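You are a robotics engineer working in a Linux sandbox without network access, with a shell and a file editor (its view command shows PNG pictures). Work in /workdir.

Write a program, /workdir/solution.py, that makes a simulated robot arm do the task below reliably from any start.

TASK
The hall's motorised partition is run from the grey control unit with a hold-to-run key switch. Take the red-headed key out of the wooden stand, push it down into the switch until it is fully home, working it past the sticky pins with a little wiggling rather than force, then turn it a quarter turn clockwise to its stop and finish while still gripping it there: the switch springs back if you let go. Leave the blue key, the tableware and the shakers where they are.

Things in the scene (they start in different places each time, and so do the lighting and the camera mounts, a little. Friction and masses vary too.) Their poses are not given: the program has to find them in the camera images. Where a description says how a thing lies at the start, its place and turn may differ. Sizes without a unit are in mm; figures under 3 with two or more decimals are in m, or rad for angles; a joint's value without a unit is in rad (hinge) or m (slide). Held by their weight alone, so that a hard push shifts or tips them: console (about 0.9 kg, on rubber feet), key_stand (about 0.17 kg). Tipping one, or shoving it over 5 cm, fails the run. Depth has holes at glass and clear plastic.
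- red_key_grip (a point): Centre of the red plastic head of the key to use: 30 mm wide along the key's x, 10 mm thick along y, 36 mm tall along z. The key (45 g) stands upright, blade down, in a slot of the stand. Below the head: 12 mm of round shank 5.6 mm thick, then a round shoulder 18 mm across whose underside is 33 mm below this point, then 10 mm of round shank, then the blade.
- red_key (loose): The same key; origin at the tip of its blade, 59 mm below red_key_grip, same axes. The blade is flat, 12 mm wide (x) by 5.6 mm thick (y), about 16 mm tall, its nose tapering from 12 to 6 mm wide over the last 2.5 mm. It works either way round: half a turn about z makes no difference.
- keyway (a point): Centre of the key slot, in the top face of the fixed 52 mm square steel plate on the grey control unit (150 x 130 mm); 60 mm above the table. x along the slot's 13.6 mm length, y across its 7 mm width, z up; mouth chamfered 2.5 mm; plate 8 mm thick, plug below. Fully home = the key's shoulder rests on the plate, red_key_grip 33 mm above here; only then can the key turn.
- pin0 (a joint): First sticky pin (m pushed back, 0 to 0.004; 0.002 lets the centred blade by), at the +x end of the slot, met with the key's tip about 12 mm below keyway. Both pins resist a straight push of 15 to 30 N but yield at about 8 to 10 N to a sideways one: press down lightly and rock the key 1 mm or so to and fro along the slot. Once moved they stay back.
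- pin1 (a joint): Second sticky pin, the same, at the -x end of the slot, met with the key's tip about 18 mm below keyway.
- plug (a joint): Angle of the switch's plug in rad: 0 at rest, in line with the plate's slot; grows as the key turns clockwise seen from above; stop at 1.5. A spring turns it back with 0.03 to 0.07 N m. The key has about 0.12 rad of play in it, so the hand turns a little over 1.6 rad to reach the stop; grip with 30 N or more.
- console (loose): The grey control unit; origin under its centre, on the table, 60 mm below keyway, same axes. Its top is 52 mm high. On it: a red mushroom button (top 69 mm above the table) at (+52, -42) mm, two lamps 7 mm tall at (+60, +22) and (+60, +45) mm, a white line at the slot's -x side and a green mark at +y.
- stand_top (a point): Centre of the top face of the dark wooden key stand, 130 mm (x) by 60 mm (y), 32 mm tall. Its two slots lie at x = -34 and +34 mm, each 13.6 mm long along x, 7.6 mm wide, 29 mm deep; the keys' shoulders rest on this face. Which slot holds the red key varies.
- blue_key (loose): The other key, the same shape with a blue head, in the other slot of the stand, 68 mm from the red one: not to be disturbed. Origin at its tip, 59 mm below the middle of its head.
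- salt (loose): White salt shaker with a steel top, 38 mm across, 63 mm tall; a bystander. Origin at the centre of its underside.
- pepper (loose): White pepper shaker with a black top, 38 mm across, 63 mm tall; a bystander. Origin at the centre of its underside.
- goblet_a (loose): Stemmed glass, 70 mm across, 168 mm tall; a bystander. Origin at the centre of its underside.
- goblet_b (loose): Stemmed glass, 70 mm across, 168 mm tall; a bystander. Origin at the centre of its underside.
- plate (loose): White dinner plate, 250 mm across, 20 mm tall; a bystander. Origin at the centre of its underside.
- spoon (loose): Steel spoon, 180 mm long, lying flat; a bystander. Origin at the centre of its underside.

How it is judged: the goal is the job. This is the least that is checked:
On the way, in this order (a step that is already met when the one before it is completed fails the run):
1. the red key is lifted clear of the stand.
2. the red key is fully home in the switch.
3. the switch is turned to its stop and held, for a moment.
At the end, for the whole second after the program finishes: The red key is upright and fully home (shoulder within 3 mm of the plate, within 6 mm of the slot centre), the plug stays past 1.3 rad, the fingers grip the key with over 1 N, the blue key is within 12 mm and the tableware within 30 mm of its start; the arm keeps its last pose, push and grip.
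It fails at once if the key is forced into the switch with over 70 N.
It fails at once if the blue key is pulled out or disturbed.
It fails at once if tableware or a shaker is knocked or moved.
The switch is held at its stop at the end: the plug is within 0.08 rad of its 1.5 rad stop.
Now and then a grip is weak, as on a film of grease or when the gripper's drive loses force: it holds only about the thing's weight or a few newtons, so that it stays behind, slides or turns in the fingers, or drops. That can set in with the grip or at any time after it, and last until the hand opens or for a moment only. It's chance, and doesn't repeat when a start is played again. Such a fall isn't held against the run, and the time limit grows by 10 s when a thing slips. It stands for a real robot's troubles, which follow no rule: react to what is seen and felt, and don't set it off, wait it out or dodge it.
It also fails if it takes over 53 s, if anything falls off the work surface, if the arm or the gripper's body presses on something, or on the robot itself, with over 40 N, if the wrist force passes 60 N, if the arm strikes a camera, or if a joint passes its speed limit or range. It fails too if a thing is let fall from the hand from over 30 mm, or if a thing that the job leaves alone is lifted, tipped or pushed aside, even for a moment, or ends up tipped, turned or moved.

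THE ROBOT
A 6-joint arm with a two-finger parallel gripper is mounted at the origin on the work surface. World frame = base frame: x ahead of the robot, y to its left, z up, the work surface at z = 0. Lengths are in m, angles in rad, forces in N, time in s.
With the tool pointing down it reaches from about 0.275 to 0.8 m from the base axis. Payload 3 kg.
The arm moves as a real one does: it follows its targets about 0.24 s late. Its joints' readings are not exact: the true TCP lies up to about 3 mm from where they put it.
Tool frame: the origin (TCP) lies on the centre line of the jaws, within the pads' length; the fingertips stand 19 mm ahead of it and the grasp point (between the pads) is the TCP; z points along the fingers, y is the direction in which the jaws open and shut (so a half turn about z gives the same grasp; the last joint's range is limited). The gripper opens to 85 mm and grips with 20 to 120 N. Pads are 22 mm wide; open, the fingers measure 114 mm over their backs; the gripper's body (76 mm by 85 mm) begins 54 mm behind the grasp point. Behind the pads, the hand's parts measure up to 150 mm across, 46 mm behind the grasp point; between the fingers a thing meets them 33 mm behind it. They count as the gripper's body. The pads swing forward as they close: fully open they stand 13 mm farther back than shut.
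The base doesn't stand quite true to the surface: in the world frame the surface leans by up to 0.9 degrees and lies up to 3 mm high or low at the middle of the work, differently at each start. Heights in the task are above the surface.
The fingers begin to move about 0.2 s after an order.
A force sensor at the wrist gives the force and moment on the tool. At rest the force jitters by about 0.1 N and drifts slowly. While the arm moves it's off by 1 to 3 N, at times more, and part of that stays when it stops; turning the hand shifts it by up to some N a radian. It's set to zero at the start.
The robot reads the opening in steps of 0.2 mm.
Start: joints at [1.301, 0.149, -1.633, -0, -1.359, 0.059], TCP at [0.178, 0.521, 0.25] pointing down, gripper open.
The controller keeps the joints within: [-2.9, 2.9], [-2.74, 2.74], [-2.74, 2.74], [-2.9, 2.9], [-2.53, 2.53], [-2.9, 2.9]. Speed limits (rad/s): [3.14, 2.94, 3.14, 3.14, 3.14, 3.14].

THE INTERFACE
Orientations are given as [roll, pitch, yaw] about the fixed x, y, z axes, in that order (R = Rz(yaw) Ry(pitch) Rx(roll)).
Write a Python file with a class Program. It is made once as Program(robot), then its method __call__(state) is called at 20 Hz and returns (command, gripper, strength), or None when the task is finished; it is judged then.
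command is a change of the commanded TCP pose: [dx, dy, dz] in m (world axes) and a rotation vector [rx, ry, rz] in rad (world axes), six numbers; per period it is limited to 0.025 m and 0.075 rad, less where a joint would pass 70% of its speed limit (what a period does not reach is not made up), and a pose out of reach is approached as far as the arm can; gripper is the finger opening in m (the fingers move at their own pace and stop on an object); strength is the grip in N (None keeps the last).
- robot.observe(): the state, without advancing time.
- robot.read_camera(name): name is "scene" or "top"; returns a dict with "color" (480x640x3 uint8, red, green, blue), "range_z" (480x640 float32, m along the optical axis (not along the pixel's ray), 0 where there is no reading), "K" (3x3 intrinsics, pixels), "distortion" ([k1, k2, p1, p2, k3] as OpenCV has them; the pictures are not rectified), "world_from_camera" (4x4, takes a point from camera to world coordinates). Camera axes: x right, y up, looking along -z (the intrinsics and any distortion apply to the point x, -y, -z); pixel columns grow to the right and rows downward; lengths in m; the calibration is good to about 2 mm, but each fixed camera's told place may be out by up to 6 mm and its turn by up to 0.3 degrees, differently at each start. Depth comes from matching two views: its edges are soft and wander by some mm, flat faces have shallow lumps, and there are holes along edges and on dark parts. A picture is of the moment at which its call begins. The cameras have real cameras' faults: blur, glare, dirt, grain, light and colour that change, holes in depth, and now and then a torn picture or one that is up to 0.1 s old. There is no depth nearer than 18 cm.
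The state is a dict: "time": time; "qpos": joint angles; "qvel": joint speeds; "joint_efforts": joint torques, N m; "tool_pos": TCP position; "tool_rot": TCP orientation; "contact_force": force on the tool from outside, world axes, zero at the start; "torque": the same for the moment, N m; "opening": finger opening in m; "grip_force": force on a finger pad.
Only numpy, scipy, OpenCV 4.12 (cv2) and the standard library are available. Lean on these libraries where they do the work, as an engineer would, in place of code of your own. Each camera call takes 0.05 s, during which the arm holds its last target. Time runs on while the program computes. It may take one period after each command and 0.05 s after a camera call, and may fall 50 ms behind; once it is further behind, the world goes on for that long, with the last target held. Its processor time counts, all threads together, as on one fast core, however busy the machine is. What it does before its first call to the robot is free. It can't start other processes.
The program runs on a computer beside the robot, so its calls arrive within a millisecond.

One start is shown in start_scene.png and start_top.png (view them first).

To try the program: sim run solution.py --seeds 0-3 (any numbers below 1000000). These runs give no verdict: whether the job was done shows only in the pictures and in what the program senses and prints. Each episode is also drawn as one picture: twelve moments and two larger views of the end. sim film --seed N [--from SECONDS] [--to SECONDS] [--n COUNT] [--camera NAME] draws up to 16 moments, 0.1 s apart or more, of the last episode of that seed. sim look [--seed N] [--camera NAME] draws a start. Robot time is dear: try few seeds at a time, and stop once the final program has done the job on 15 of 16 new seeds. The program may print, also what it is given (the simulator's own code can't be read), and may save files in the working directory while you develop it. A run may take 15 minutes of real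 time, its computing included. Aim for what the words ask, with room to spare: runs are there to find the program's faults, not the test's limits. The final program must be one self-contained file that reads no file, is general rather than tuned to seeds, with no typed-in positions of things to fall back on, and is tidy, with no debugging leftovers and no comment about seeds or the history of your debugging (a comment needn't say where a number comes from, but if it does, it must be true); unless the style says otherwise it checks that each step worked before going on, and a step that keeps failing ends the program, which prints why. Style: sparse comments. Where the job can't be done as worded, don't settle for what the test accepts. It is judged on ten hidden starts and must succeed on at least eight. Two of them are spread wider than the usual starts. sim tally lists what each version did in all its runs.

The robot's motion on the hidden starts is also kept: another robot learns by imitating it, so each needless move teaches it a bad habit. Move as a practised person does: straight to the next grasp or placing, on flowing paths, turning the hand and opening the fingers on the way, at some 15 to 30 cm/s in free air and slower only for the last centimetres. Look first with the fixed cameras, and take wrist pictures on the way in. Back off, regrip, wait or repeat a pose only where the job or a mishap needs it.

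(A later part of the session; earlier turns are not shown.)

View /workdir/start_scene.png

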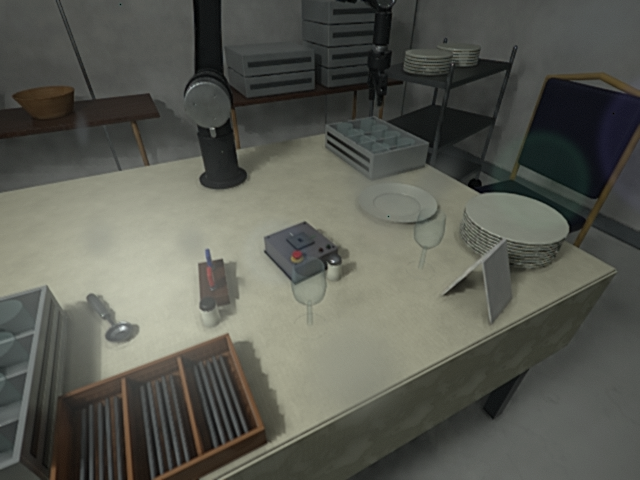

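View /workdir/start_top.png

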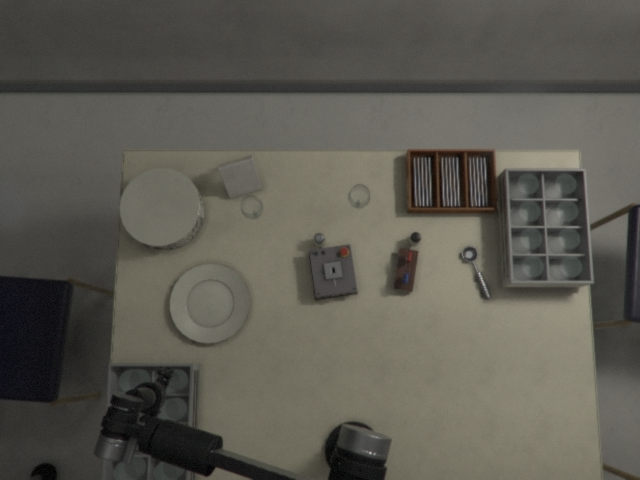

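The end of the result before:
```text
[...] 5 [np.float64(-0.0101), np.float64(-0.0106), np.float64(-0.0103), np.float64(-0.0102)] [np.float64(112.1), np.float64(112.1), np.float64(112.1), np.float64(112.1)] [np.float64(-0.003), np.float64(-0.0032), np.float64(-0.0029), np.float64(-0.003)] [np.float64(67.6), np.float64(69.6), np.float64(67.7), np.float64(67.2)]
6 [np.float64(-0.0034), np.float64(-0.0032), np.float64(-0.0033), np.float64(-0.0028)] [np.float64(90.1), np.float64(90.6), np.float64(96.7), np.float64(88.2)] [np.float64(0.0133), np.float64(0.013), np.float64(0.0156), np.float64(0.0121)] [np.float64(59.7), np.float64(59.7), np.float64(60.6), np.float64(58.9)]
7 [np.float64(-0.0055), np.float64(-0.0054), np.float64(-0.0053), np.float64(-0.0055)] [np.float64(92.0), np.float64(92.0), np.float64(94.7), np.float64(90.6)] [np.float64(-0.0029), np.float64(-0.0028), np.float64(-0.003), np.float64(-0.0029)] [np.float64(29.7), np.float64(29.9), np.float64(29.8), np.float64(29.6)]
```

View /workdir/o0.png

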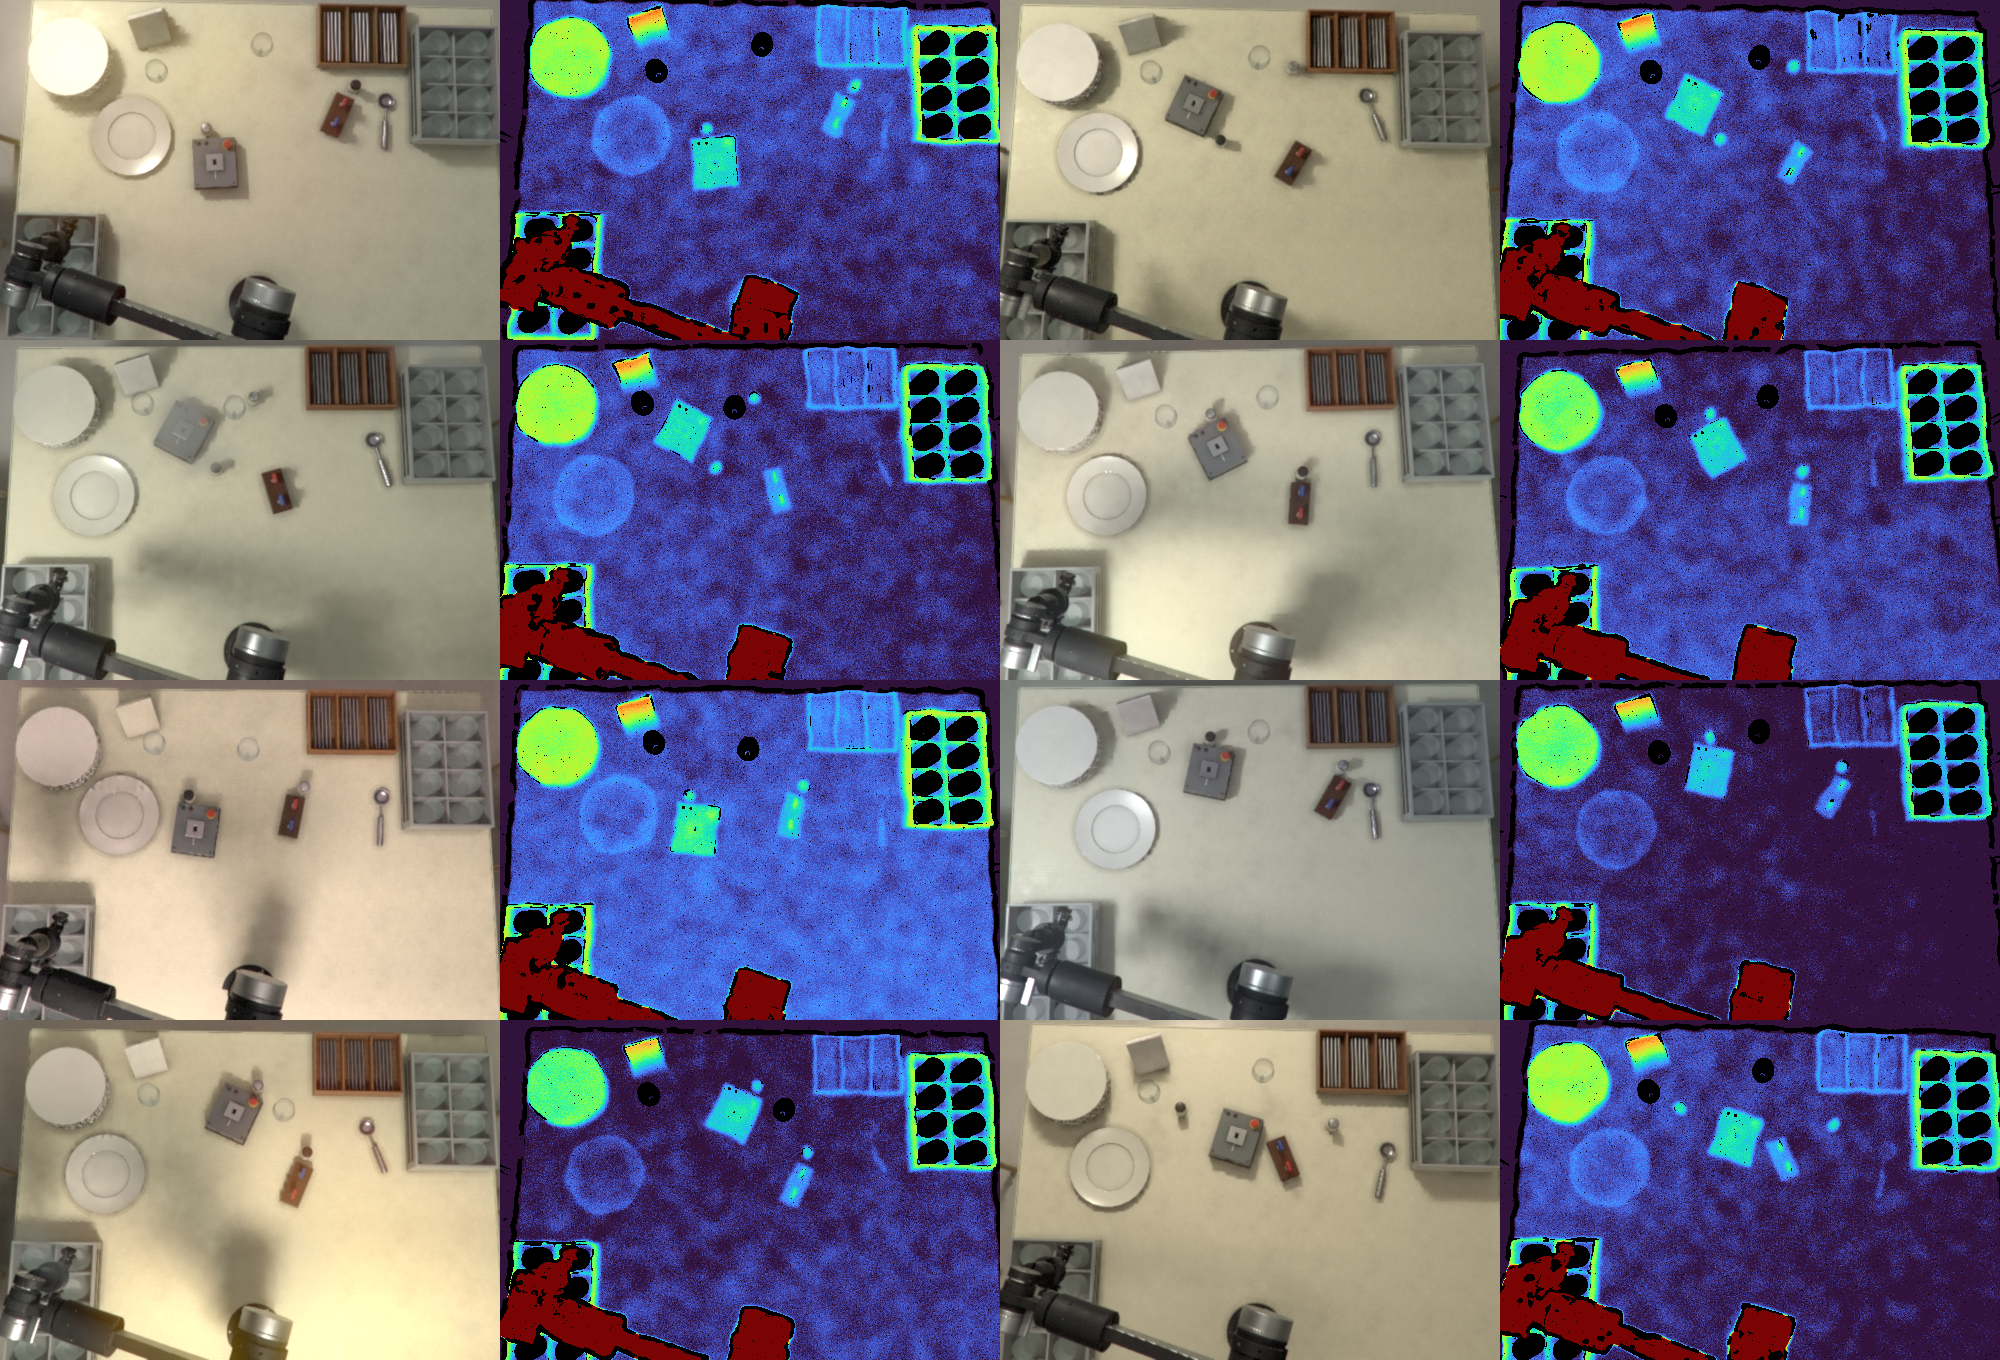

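```bash
cd /workdir; cat > per.py <<'E'
import cv2, numpy as np
from scipy import ndimage, optimize
from scipy.spatial.transform import Rotation
cv2.setNumThreads(1)

def rz(a):
    c, s = np.cos(a), np.sin(a)
    return np.array([[c, -s, 0], [s, c, 0], [0, 0, 1.0]])

class View:
    def __init__(self, frames):
        f = frames[0]
        self.K, self.dist = np.array(f["K"]), np.array(f["distortion"], float)
        T = np.array(f["world_from_camera"])
        self.R, self.t = T[:3, :3] * [1, -1, -1], T[:3, 3].copy()
        self.color = np.mean([g["color"] for g in frames], 0, dtype=np.float32)
        z = np.array([g["range_z"] for g in frames])
        self.depth = z.sum(0) / np.maximum((z > 0).sum(0), 1)

    def project(self, p):
        q = (p - self.t) @ self.R
        n = q[..., :2] / q[..., 2:]
        n = n * (1 + self.dist[0] * (n * n).sum(-1, keepdims=True))
        return n * self.K[[0, 1], [0, 1]] + self.K[:2, 2]

    def rays(self, uv):
        n = (uv - self.K[:2, 2]) / self.K[[0, 1], [0, 1]]
        n = n / (1 + self.dist[0] * (n * n).sum(-1, keepdims=True))
        return np.concatenate([n, np.ones_like(n[..., :1])], -1) @ self.R.T

    def at_height(self, uv, z):
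        r = self.rays(np.asarray(uv, float))
        return self.t + r * ((z - self.t[2]) / r[..., 2:])

    def sample(self, image, p):
        uv = self.project(p).astype(np.float32)
        return cv2.remap(image, uv[..., 0], uv[..., 1], cv2.INTER_LINEAR, borderMode=cv2.BORDER_REPLICATE)

    def cloud(self):
        v, u = np.mgrid[:480, :640]
        return self.t + self.rays(np.stack([u, v], -1)) * self.depth[..., None]

def grid(xs, ys, z):
    x, y = np.meshgrid(xs, ys, indexing="ij")
    return np.stack([x, y, np.full_like(x, z)], -1)

CELL=.004
XS=np.arange(.15,.92,CELL); YS=np.arange(-.6,.6,CELL)
def heights(top):
    P=top.cloud(); ok=top.depth>0
    q=P[::5,::5][ok[::5,::5]]
    q=q[(q[:,0]>.2)&(q[:,0]<.8)&(abs(q[:,1])<.5)]
    A=np.c_[q[:,:2],np.ones(len(q))]; pl=np.array([0,0,np.median(q[:,2])])
    for tol in (.015,.008,.006):
        m=abs(A@pl-q[:,2])<tol
        pl=np.linalg.lstsq(A[m],q[m,2],rcond=None)[0]
    h=(P[...,2]-P[...,:2]@pl[:2]-pl[2]).astype(np.float32)
    w=ok.astype(np.float32)
    h=cv2.blur(h*w,(3,3))/np.maximum(cv2.blur(w,(3,3)),1e-3)
    return h,ok,pl

def find_box(top,h,size,lo,hi,z):
    H=top.sample(h,grid(XS,YS,z))
    inside=((H>lo)&(H<hi)).astype(np.float32); high=(H>lo).astype(np.float32)
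    r=np.arange(-30,31)*CELL; g=grid(r,r,0); best=(-9,)
    for yaw in np.radians(np.arange(-90,90,6)):
        l=abs(g@rz(yaw))[...,:2]-np.array(size)/2; d=l.max(-1)
        core=(d<-.002).astype(np.float32); rim=((d>.004)&(d<.016)).astype(np.float32)
        s=cv2.filter2D(inside,-1,core/core.sum())-cv2.filter2D(high,-1,rim/rim.sum())
        i,j=np.unravel_index(s.argmax(),s.shape)
        if s[i,j]>best[0]: best=(s[i,j],XS[i],YS[j],yaw)
    return best
E
cat > v3.py <<'E'
from per import *
import pickle,time
rows=[]
for k in range(8):
    d=pickle.load(open(f'data/c{k}.pkl','rb'));t=time.process_time()
    top=View(d['top']);sc=View(d['scene']);h,ok,pl=heights(top)
    c=find_box(top,h,(.15,.13),.036,.08,.052);s=find_box(top,h,(.13,.06),.016,.1,.032)
    print(np.round(c,3),np.round(s,3),pl.round(4),time.process_time()-t)
    r=np.arange(-.1,.1,.0008);row=[]
    for v in(top,sc):
      for b,z in((c,.056),(s,.032)):
        im=v.sample(v.color,grid(-r,-r,z)@rz(b[3]).T+[b[1],b[2],0])[...,::-1]
        row.append(np.clip(im*200/np.percentile(im,90),0,255).astype(np.uint8))
    rows.append(np.hstack(row))
cv2.imwrite('o0.png',np.hstack([np.vstack(rows[:4]),np.vstack(rows[4:])]))
E
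python3 v3.py
```

View /workdir/o0.png

```text
[0.984 0.422 0.132 0.105] [ 0.975  0.582 -0.248 -0.419] [ 0.0151  0.002  -0.0041] 0.3493054339999999
[ 0.981  0.63   0.18  -0.419] [ 0.982  0.454 -0.136 -0.524] [ 0.007   0.0122 -0.0017] 0.34351248099999987
[ 0.961  0.67   0.204 -0.524] [ 0.982  0.486 -0.076  0.209] [0.0005 0.0107 0.0006] 0.33206082700000006
[0.955 0.61  0.12  0.524] [ 0.96   0.43  -0.132  0.   ] [-0.0136  0.0043  0.0065] 0.32700809500000005
[ 0.973  0.49   0.164 -0.105] [ 0.974  0.534 -0.132 -0.209] [-0.0096 -0.0009  0.0156] 0.32528976499999995
[ 0.95   0.658  0.132 -0.209] [ 0.933  0.574 -0.252 -0.524] [-0.0017  0.0133 -0.0097] 0.31897451200000004
[ 0.985  0.662  0.068 -0.419] [ 0.989  0.438 -0.124 -0.419] [-0.0114 -0.0024  0.0002] 0.3187043329999999
[ 0.981  0.586  0.068 -0.314] [ 0.986  0.522 -0.076  0.419] [ 0.0126  0.0127 -0.0085] 0.31973924300000034
```

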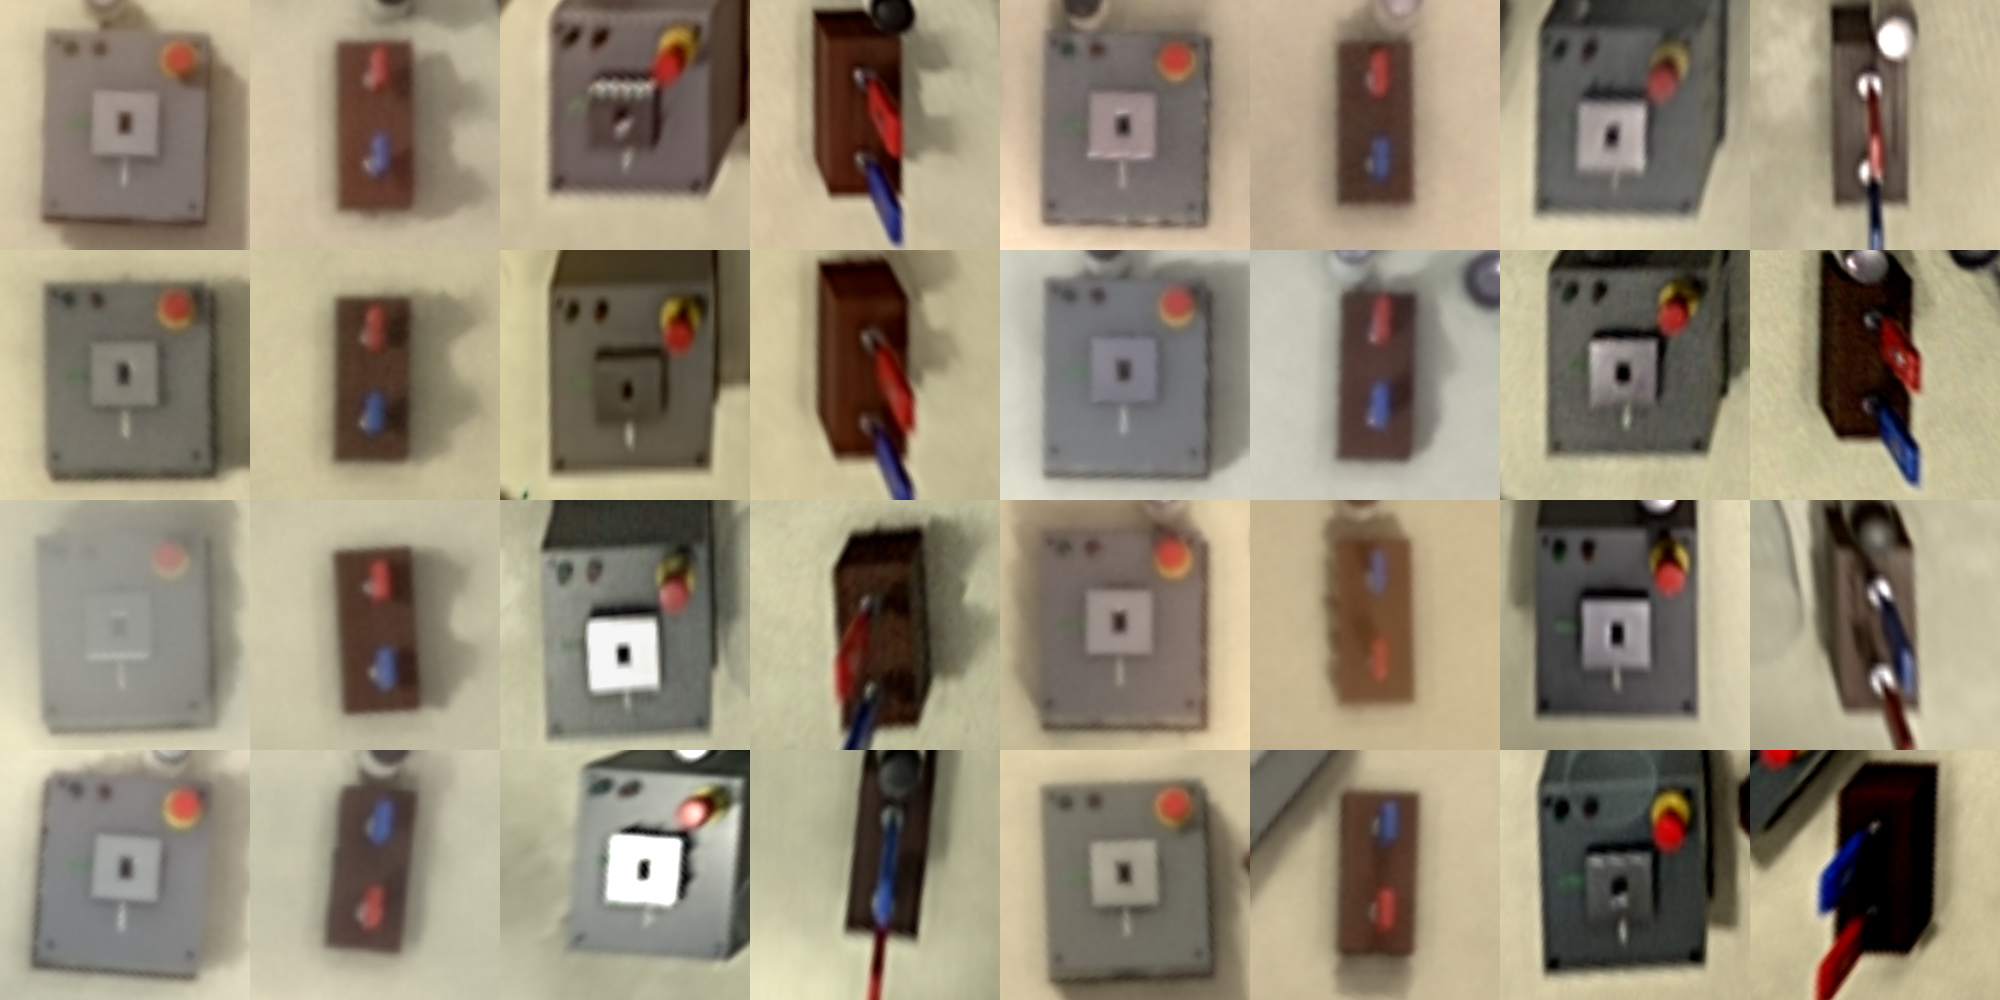

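```bash
cd /workdir; mkdir -p d2; (cat per.py; cat <<'E'
import pickle,os
class Program:
    def __init__(s,robot):
        s.r=robot; s.g=s.run(); s.log=[]
    def __call__(s,st):
        s.st=st
        c=next(s.g,None)
        if c is not None: s.log.append((st,s.p.copy()))
        return c
    def go(s,p,yaw,T,op):
        p0=s.p.copy();R0=s.R;R1=Rotation.from_euler('xyz',[np.pi,0,yaw]);rv=(R1*R0.inv()).as_rotvec();n=int(T*20);u0=0
        for i in range(1,n+1):
            u=i/n;u=u*u*(3-2*u);d=(p-p0)*(u-u0);s.p=s.p+d
            yield np.r_[d,rv*(u-u0)],op,40
            u0=u
        s.R=R1
    def snap(s,n=2):
        return dict(st=s.r.observe(),top=[s.r.read_camera('top') for i in range(n)],scene=[s.r.read_camera('scene') for i in range(n)])
    def run(s):
        s.p=s.st['tool_pos'].copy();s.R=Rotation.from_euler('xyz',s.st['tool_rot'])
        D=[s.snap(3)];top=View(D[0]['top']);h,ok,pl=heights(top)
        c=find_box(top,h,(.15,.13),.036,.08,.052);b=find_box(top,h,(.13,.06),.016,.1,.032)
        ks=[np.array([b[1],b[2],.065])+rz(b[3])@[x,0,0] for x in(-.034,.034)]
        col=[top.sample(top.color,grid(np.arange(-3,4)*.002,np.arange(-3,4)*.002,0)+k).mean((0,1)) for k in ks]
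        k=ks[int(np.argmax([q[0]-q[2] for q in col]))]
        yield from s.go(np.r_[k[:2],.24],b[3],3,.04)
        yield from s.go(np.r_[k[:2],.125],b[3],1,.04)
        yield from s.go(np.r_[k[:2],.125],b[3],.7,.04)
        D.append(s.snap())
        yield from s.go(np.r_[k[:2],.125],b[3],1.2,.085)
        D.append(s.snap())
        yield from s.go(np.r_[k[:2],.125],b[3],1.5,0)
        D.append(s.snap())
        pickle.dump((D,s.log,c,b,k),open(f'/workdir/d2/{c[1]:.3f}_{c[2]:.3f}.pkl','wb'))
E
) > t1.py; sim run t1.py --seeds 0-5; ls d2 pics
cat > v4.py <<'E'
from per import *
import pickle,glob
rows=[]
for f in sorted(glob.glob('d2/*')):
    D,log,c,b,k=pickle.load(open(f,'rb'));row=[]
    for d,n in((D[1],'top'),(D[1],'scene'),(D[2],'scene'),(D[3],'scene')):
        v=View(d[n]);p=d['st']['tool_pos'];u,w=v.project(p+[0,0,.03]).astype(int);sl=np.s_[w-55:w+55,u-45:u+45]
        im=v.color[sl][...,::-1];im=(np.clip(im/np.percentile(im,90),0,1)**.7*255).astype(np.uint8)
        cv2.drawMarker(im,tuple((v.project(p)-[u-45,w-55]).round().astype(int).tolist()),(0,255,0),0,3)
        row.append(im)
        if n=='scene' and d is not D[3]:
            z=v.depth[sl]-((p-v.t)@v.R)[2];h=cv2.applyColorMap(np.clip((z+.1)/.2*255,0,255).astype(np.uint8),cv2.COLORMAP_TURBO);h[v.depth[sl]==0]=0;row.append(h)
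    rows.append(np.hstack(row))
for i in(0,1):cv2.imwrite(f'o{i}.png',cv2.resize(np.vstack(rows[i*3:i*3+3]),None,fx=3.7,fy=3.7,interpolation=cv2.INTER_CUBIC))
np.set_printoptions(precision=4,suppress=True,linewidth=200)
for st,p in log[::2]:print(round(st['time'],2),p,st['tool_pos']-p,st['contact_force'].round(2),st['torque'].round(3),round(st['opening'],4),round(st['grip_force'],1))
E
python3 v4.py
```

View /workdir/o0.png

View /workdir/o1.png

```text
seed 0: ran (9.88 s, 0.28 s of it while the program computed)
  peaks (forces smoothed over 0.04 s; joint_speed as a share of its limit): {'wrist_N': 0.86, 'joint_speed': 0.26}
seed 1: ran (9.87 s, 0.27 s of it while the program computed)
  peaks (forces smoothed over 0.04 s; joint_speed as a share of its limit): {'wrist_N': 0.89, 'joint_speed': 0.31}
seed 2: ran (9.86 s, 0.26 s of it while the program computed)
  peaks (forces smoothed over 0.04 s; joint_speed as a share of its limit): {'wrist_N': 0.86, 'joint_speed': 0.31}
seed 3: ran (9.86 s, 0.26 s of it while the program computed)
  peaks (forces smoothed over 0.04 s; joint_speed as a share of its limit): {'wrist_N': 0.87, 'joint_speed': 0.34}
seed 4: ran (9.84 s, 0.24 s of it while the program computed)
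  peaks (forces smoothed over 0.04 s; joint_speed as a share of its limit): {'wrist_N': 0.85, 'joint_speed': 0.29}
seed 5: ran (9.84 s, 0.24 s of it while the program computed)
  peaks (forces smoothed over 0.04 s; joint_speed as a share of its limit): {'wrist_N': 0.86, 'joint_speed': 0.34}
seed 0 drawn, picture: /workdir/pics/film_14_0.png
seed 1 drawn, picture: /workdir/pics/film_14_1.png
seed 2 drawn, picture: /workdir/pics/film_14_2.png
seed 3 drawn, picture: /workdir/pics/film_14_3.png
seed 4 drawn, picture: /workdir/pics/film_14_4.png
seed 5 drawn, picture: /workdir/pics/film_14_5.png
6 run
d2:
0.422_0.132.pkl
0.614_0.120.pkl
0.630_0.180.pkl
0.658_0.132.pkl
0.662_0.068.pkl
0.670_0.204.pkl

pics:
film_14_0.png
film_14_1.png
film_14_2.png
film_14_3.png
film_14_4.png
film_14_5.png
0.0 [0.1778 0.5199 0.2498] [-0.0003  0.0005  0.    ] [0. 0. 0.] [-0.    -0.001  0.   ] 0.0853 0.0
0.68 [0.18   0.5161 0.2497] [-0.0025  0.0043  0.0001] [-0.04 -0.04  0.07] [0.001 0.01  0.005] 0.0853 0.0
0.78 [0.1842 0.5087 0.2496] [-0.0067  0.0116  0.0002] [-0.08  0.08 -0.  ] [-0.011  0.001 -0.014] 0.0853 0.0
0.88 [0.1904 0.4981 0.2494] [-0.0126  0.022   0.0009] [-0.48  0.31  0.02] [0.019 0.022 0.004] 0.0731 0.0
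0.98 [0.1983 0.4845 0.2492] [-0.0178  0.0308  0.0015] [-0.73  0.26 -0.54] [ 0.049  0.011 -0.001] 0.0591 0.0
1.08 [0.2078 0.4682 0.2489] [-0.0224  0.0376  0.0013] [-0.46  1.04  0.26] [0.024 0.03  0.001] 0.044 0.0
1.18 [0.2187 0.4493 0.2486] [-0.0262  0.045   0.0013] [ 0.07  0.14 -0.01] [ 0.027  0.006 -0.003] 0.04 0.0
1.28 [0.2309 0.4283 0.2482] [-0.0298  0.0518  0.0016] [-1.04  0.51  0.25] [0.032 0.004 0.001] 0.04 0.0
1.38 [0.2443 0.4052 0.2479] [-0.0332  0.0581  0.0018] [0.43 1.55 0.11] [ 0.021  0.006 -0.003] 0.04 0.0
1.48 [0.2586 0.3805 0.2474] [-0.0364  0.0638  0.002 ] [0.36 0.75 0.48] [0.024 0.01  0.003] 0.04 0.0
1.58 [0.2738 0.3543 0.247 ] [-0.0392  0.0689  0.0021] [-0.15  1.04  0.35] [ 0.02  -0.007 -0.003] 0.04 0.0
1.68 [0.2897 0.327  0.2466] [-0.0415  0.0734  0.0023] [-0.18  0.08 -0.34] [ 0.012 -0.002  0.004] 0.04 0.0
1.78 [0.3061 0.2987 0.2461] [-0.0433  0.0773  0.0024] [-1.39  0.83 -0.53] [ 0.002  0.003 -0.002] 0.04 0.0
1.88 [0.3228 0.2698 0.2456] [-0.0445  0.0806  0.0025] [ 0.75 -0.1  -0.41] [ 0.015 -0.012 -0.002] 0.04 0.0
1.98 [0.3398 0.2404 0.2451] [-0.0452  0.0832  0.0026] [ 0.24 -0.33  0.14] [ 0.001 -0.006  0.003] 0.04 0.0
2.08 [0.3569 0.211  0.2446] [-0.0455  0.085   0.0026] [ 0.17 -0.04 -0.11] [-0.004 -0.007 -0.007] 0.04 0.0
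2.18 [0.3739 0.1817 0.2442] [-0.0454  0.0859  0.0027] [-0.58  0.18 -0.64] [-0.006 -0.022  0.006] 0.04 0.0
2.28 [0.3907 0.1527 0.2437] [-0.045   0.0859  0.0028] [1.54 1.03 0.52] [ 0.008 -0.02  -0.002] 0.04 0.0
2.38 [0.4071 0.1245 0.2432] [-0.0445  0.0849  0.0028] [ 0.03 -0.95 -0.77] [-0.011 -0.016 -0.011] 0.04 0.0
2.48 [0.423  0.0971 0.2428] [-0.0448  0.0824  0.0033] [ 0.28 -0.49 -0.17] [-0.019 -0.033 -0.012] 0.04 0.0
2.58 [0.4382 0.0709 0.2423] [-0.0463  0.0787  0.0023] [ 0.09 -0.58  0.08] [-0.021 -0.014 -0.016] 0.04 0.0
2.68 [0.4525 0.0462 0.2419] [-0.0459  0.0752  0.0022] [ 0.61 -0.27 -0.88] [-0.035 -0.015  0.001] 0.04 0.0
2.78 [0.4659 0.0231 0.2415] [-0.0436  0.0715  0.0025] [ 2.3  -0.36 -1.54] [-0.021 -0.033 -0.   ] 0.04 0.0
2.88 [0.4781 0.0021 0.2412] [-0.0411  0.0669  0.0026] [ 1.11 -1.7   0.19] [-0.039 -0.039 -0.013] 0.04 0.0
2.98 [ 0.489  -0.0168  0.2409] [-0.0381  0.0615  0.0027] [ 1.05 -1.74  0.41] [-0.035 -0.041 -0.015] 0.04 0.0
3.08 [ 0.4985 -0.0331  0.2406] [-0.0347  0.0552  0.0027] [1.78 0.59 0.73] [-0.027 -0.046 -0.012] 0.04 0.0
3.18 [ 0.5064 -0.0467  0.2404] [-0.0309  0.0482  0.0027] [ 0.96 -1.3  -0.5 ] [-0.029 -0.055 -0.009] 0.04 0.0
3.28 [ 0.5125 -0.0573  0.2402] [-0.0266  0.0403  0.0026] [ 1.68 -1.26 -0.23] [-0.044 -0.05  -0.014] 0.04 0.0
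3.38 [ 0.5168 -0.0647  0.2401] [-0.0219  0.0317  0.0025] [ 0.87 -1.16 -0.58] [-0.034 -0.051 -0.009] 0.04 0.0
3.48 [ 0.519  -0.0684  0.24  ] [-0.0157  0.0223  0.0023] [ 1.17 -0.25 -0.31] [-0.042 -0.047 -0.006] 0.04 0.0
3.58 [ 0.5193 -0.0689  0.2392] [-0.0089  0.0127  0.0026] [ 1.25 -1.15 -0.09] [-0.044 -0.046 -0.014] 0.04 0.0
3.68 [ 0.5193 -0.0689  0.233 ] [-0.0044  0.0061  0.0078] [ 1.27 -1.15  0.08] [-0.046 -0.061 -0.007] 0.04 0.0
3.78 [ 0.5193 -0.0689  0.222 ] [-0.0022  0.0027  0.0177] [ 1.11 -1.19  0.5 ] [-0.044 -0.039 -0.012] 0.04 0.0
3.88 [ 0.5193 -0.0689  0.2076] [-0.0001  0.0012  0.0296] [ 1.14 -0.93 -0.07] [-0.038 -0.028 -0.016] 0.04 0.0
3.98 [ 0.5193 -0.0689  0.1911] [0.0032 0.0005 0.0418] [ 0.97 -0.77  1.43] [-0.038 -0.06  -0.003] 0.04 0.0
4.08 [ 0.5193 -0.0689  0.1739] [0.0029 0.0003 0.047 ] [ 1.49 -1.7   0.69] [-0.026 -0.055 -0.012] 0.04 0.0
4.18 [ 0.5193 -0.0689  0.1574] [0.0016 0.0003 0.0474] [ 1.38 -1.98  0.25] [-0.03  -0.041 -0.004] 0.04 0.0
4.28 [ 0.5193 -0.0689  0.143 ] [0.0011 0.0003 0.0452] [ 1.11 -0.88  0.19] [-0.03  -0.039 -0.02 ] 0.04 0.0
4.38 [ 0.5193 -0.0689  0.132 ] [0.0011 0.0002 0.04  ] [ 0.03 -0.16 -0.13] [-0.032 -0.05  -0.016] 0.04 0.0
4.48 [ 0.5193 -0.0689  0.1258] [0.001  0.0002 0.0308] [ 1.08 -0.42 -0.58] [-0.03  -0.045 -0.009] 0.04 0.0
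4.58 [ 0.5193 -0.0689  0.125 ] [0.0006 0.0002 0.0185] [ 1.35 -1.01 -0.45] [-0.031 -0.049 -0.018] 0.04 0.0
4.68 [ 0.5193 -0.0689  0.125 ] [0.0002 0.0002 0.009 ] [ 0.84 -1.76 -0.06] [-0.024 -0.037 -0.007] 0.04 0.0
4.78 [ 0.5193 -0.0689  0.125 ] [0.0001 0.0002 0.004 ] [ 0.94 -1.11 -0.36] [-0.027 -0.045 -0.003] 0.04 0.0
4.88 [ 0.5193 -0.0689  0.125 ] [0.0002 0.0002 0.0022] [ 1.18 -1.04  0.06] [-0.027 -0.04  -0.015] 0.04 0.0
4.98 [ 0.5193 -0.0689  0.125 ] [0.0004 0.0001 0.0016] [ 1.23 -0.82  0.03] [-0.034 -0.038 -0.   ] 0.04 0.0
5.08 [ 0.5193 -0.0689  0.125 ] [0.0003 0.0001 0.0012] [ 1.11 -0.89 -0.06] [-0.024 -0.047 -0.001] 0.04 0.0
5.18 [ 0.5193 -0.0689  0.125 ] [0.0003 0.0002 0.0009] [ 1.07 -1.02 -0.03] [-0.035 -0.039 -0.01 ] 0.04 0.0
5.28 [ 0.5193 -0.0689  0.125 ] [0.0002 0.0002 0.0008] [ 1.15 -0.96  0.08] [-0.029 -0.048 -0.011] 0.04 0.0
5.58 [ 0.5193 -0.0689  0.125 ] [0.0001 0.0002 0.0006] [ 1.09 -0.92  0.12] [-0.037 -0.042 -0.   ] 0.04 0.0
5.68 [ 0.5193 -0.0689  0.125 ] [0.0001 0.0001 0.0006] [ 1.15 -0.9   0.17] [-0.022 -0.047 -0.014] 0.04 0.0
5.78 [ 0.5193 -0.0689  0.125 ] [0.0001 0.0002 0.0006] [ 1.09 -0.94  0.17] [-0.021 -0.043 -0.015] 0.0533 0.0
5.88 [ 0.5193 -0.0689  0.125 ] [0.0001 0.0002 0.0006] [ 1.1  -0.93  0.13] [-0.035 -0.052 -0.01 ] 0.0677 0.0
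5.98 [ 0.5193 -0.0689  0.125 ] [0.0001 0.0002 0.0005] [ 1.02 -0.91  0.1 ] [-0.034 -0.038 -0.007] 0.0811 0.0
6.08 [ 0.5193 -0.0689  0.125 ] [0.0001 0.0002 0.0006] [ 1.1  -0.85  0.05] [-0.037 -0.041 -0.013] 0.0849 0.0
6.18 [ 0.5193 -0.0689  0.125 ] [0.0001 0.0001 0.0006] [ 1.04 -0.91  0.12] [-0.033 -0.044 -0.009] 0.0849 0.0
6.28 [ 0.5193 -0.0689  0.125 ] [0.0001 0.0002 0.0006] [ 0.97 -0.89  0.02] [-0.035 -0.046 -0.018] 0.0849 0.0
6.38 [ 0.5193 -0.0689  0.125 ] [0.0001 0.0002 0.0005] [ 1.07 -0.88  0.06] [-0.021 -0.033 -0.013] 0.0849 0.0
6.48 [ 0.5193 -0.0689  0.125 ] [0.0001 0.0001 0.0006] [ 1.06 -0.87  0.1 ] [-0.036 -0.044 -0.015] 0.0849 0.0
6.58 [ 0.5193 -0.0689  0.125 ] [0.0001 0.0002 0.0006] [ 1.12 -0.88  0.16] [-0.036 -0.032 -0.008] 0.0849 0.0
6.68 [ 0.5193 -0.0689  0.125 ] [0.0001 0.0002 0.0005] [ 1.15 -0.94  0.06] [-0.034 -0.044 -0.016] 0.0849 0.0
6.98 [ 0.5193 -0.0689  0.125 ] [0.0001 0.0002 0.0006] [ 1.05 -0.87  0.14] [-0.035 -0.042 -0.016] 0.0849 0.0
7.08 [ 0.5193 -0.0689  0.125 ] [0.0001 0.0002 0.0005] [ 1.16 -0.9   0.04] [-0.027 -0.049 -0.011] 0.0849 0.0
7.18 [ 0.5193 -0.0689  0.125 ] [0.0001 0.0002 0.0006] [ 1.   -0.83  0.11] [-0.03  -0.055 -0.009] 0.0728 0.0
7.28 [ 0.5193 -0.0689  0.125 ] [0.0001 0.0002 0.0005] [ 1.14 -0.82  0.13] [-0.027 -0.042 -0.029] 0.0587 0.0
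7.38 [ 0.5193 -0.0689  0.125 ] [0.0001 0.0001 0.0006] [ 1.14 -0.96  0.1 ] [-0.032 -0.053 -0.01 ] 0.0434 0.0
7.48 [ 0.5193 -0.0689  0.125 ] [0.0001 0.0002 0.0005] [ 1.14 -0.83  0.08] [-0.031 -0.048 -0.007] 0.0278 0.0
7.58 [ 0.5193 -0.0689  0.125 ] [0.0001 0.0002 0.0006] [ 1.15 -0.88  0.09] [-0.022 -0.043 -0.007] 0.0118 0.0
7.68 [ 0.5193 -0.0689  0.125 ] [0.0001 0.0001 0.0006] [ 1.07 -0.9   0.13] [-0.037 -0.046 -0.005] 0.0002 0.0
7.78 [ 0.5193 -0.0689  0.125 ] [0.0001 0.0002 0.0005] [ 1.14 -0.87 -0.01] [-0.034 -0.048 -0.012] 0.0 0.0
7.88 [ 0.5193 -0.0689  0.125 ] [0.0001 0.0001 0.0006] [ 1.09 -0.99  0.14] [-0.036 -0.051 -0.018] 0.0 0.0
7.98 [ 0.5193 -0.0689  0.125 ] [0.0001 0.0002 0.0006] [ 1.16 -0.9   0.04] [-0.027 -0.038  0.002] 0.0 0.0
8.08 [ 0.5193 -0.0689  0.125 ] [0.0001 0.0002 0.0006] [ 1.18 -0.87  0.08] [-0.023 -0.051 -0.005] 0.0 0.0
8.18 [ 0.5193 -0.0689  0.125 ] [0.0001 0.0001 0.0006] [ 1.14 -0.92  0.09] [-0.032 -0.039 -0.013] 0.0 0.0
8.28 [ 0.5193 -0.0689  0.125 ] [0.0001 0.0002 0.0005] [ 1.1  -0.89  0.05] [-0.028 -0.038 -0.014] 0.0 0.0
```

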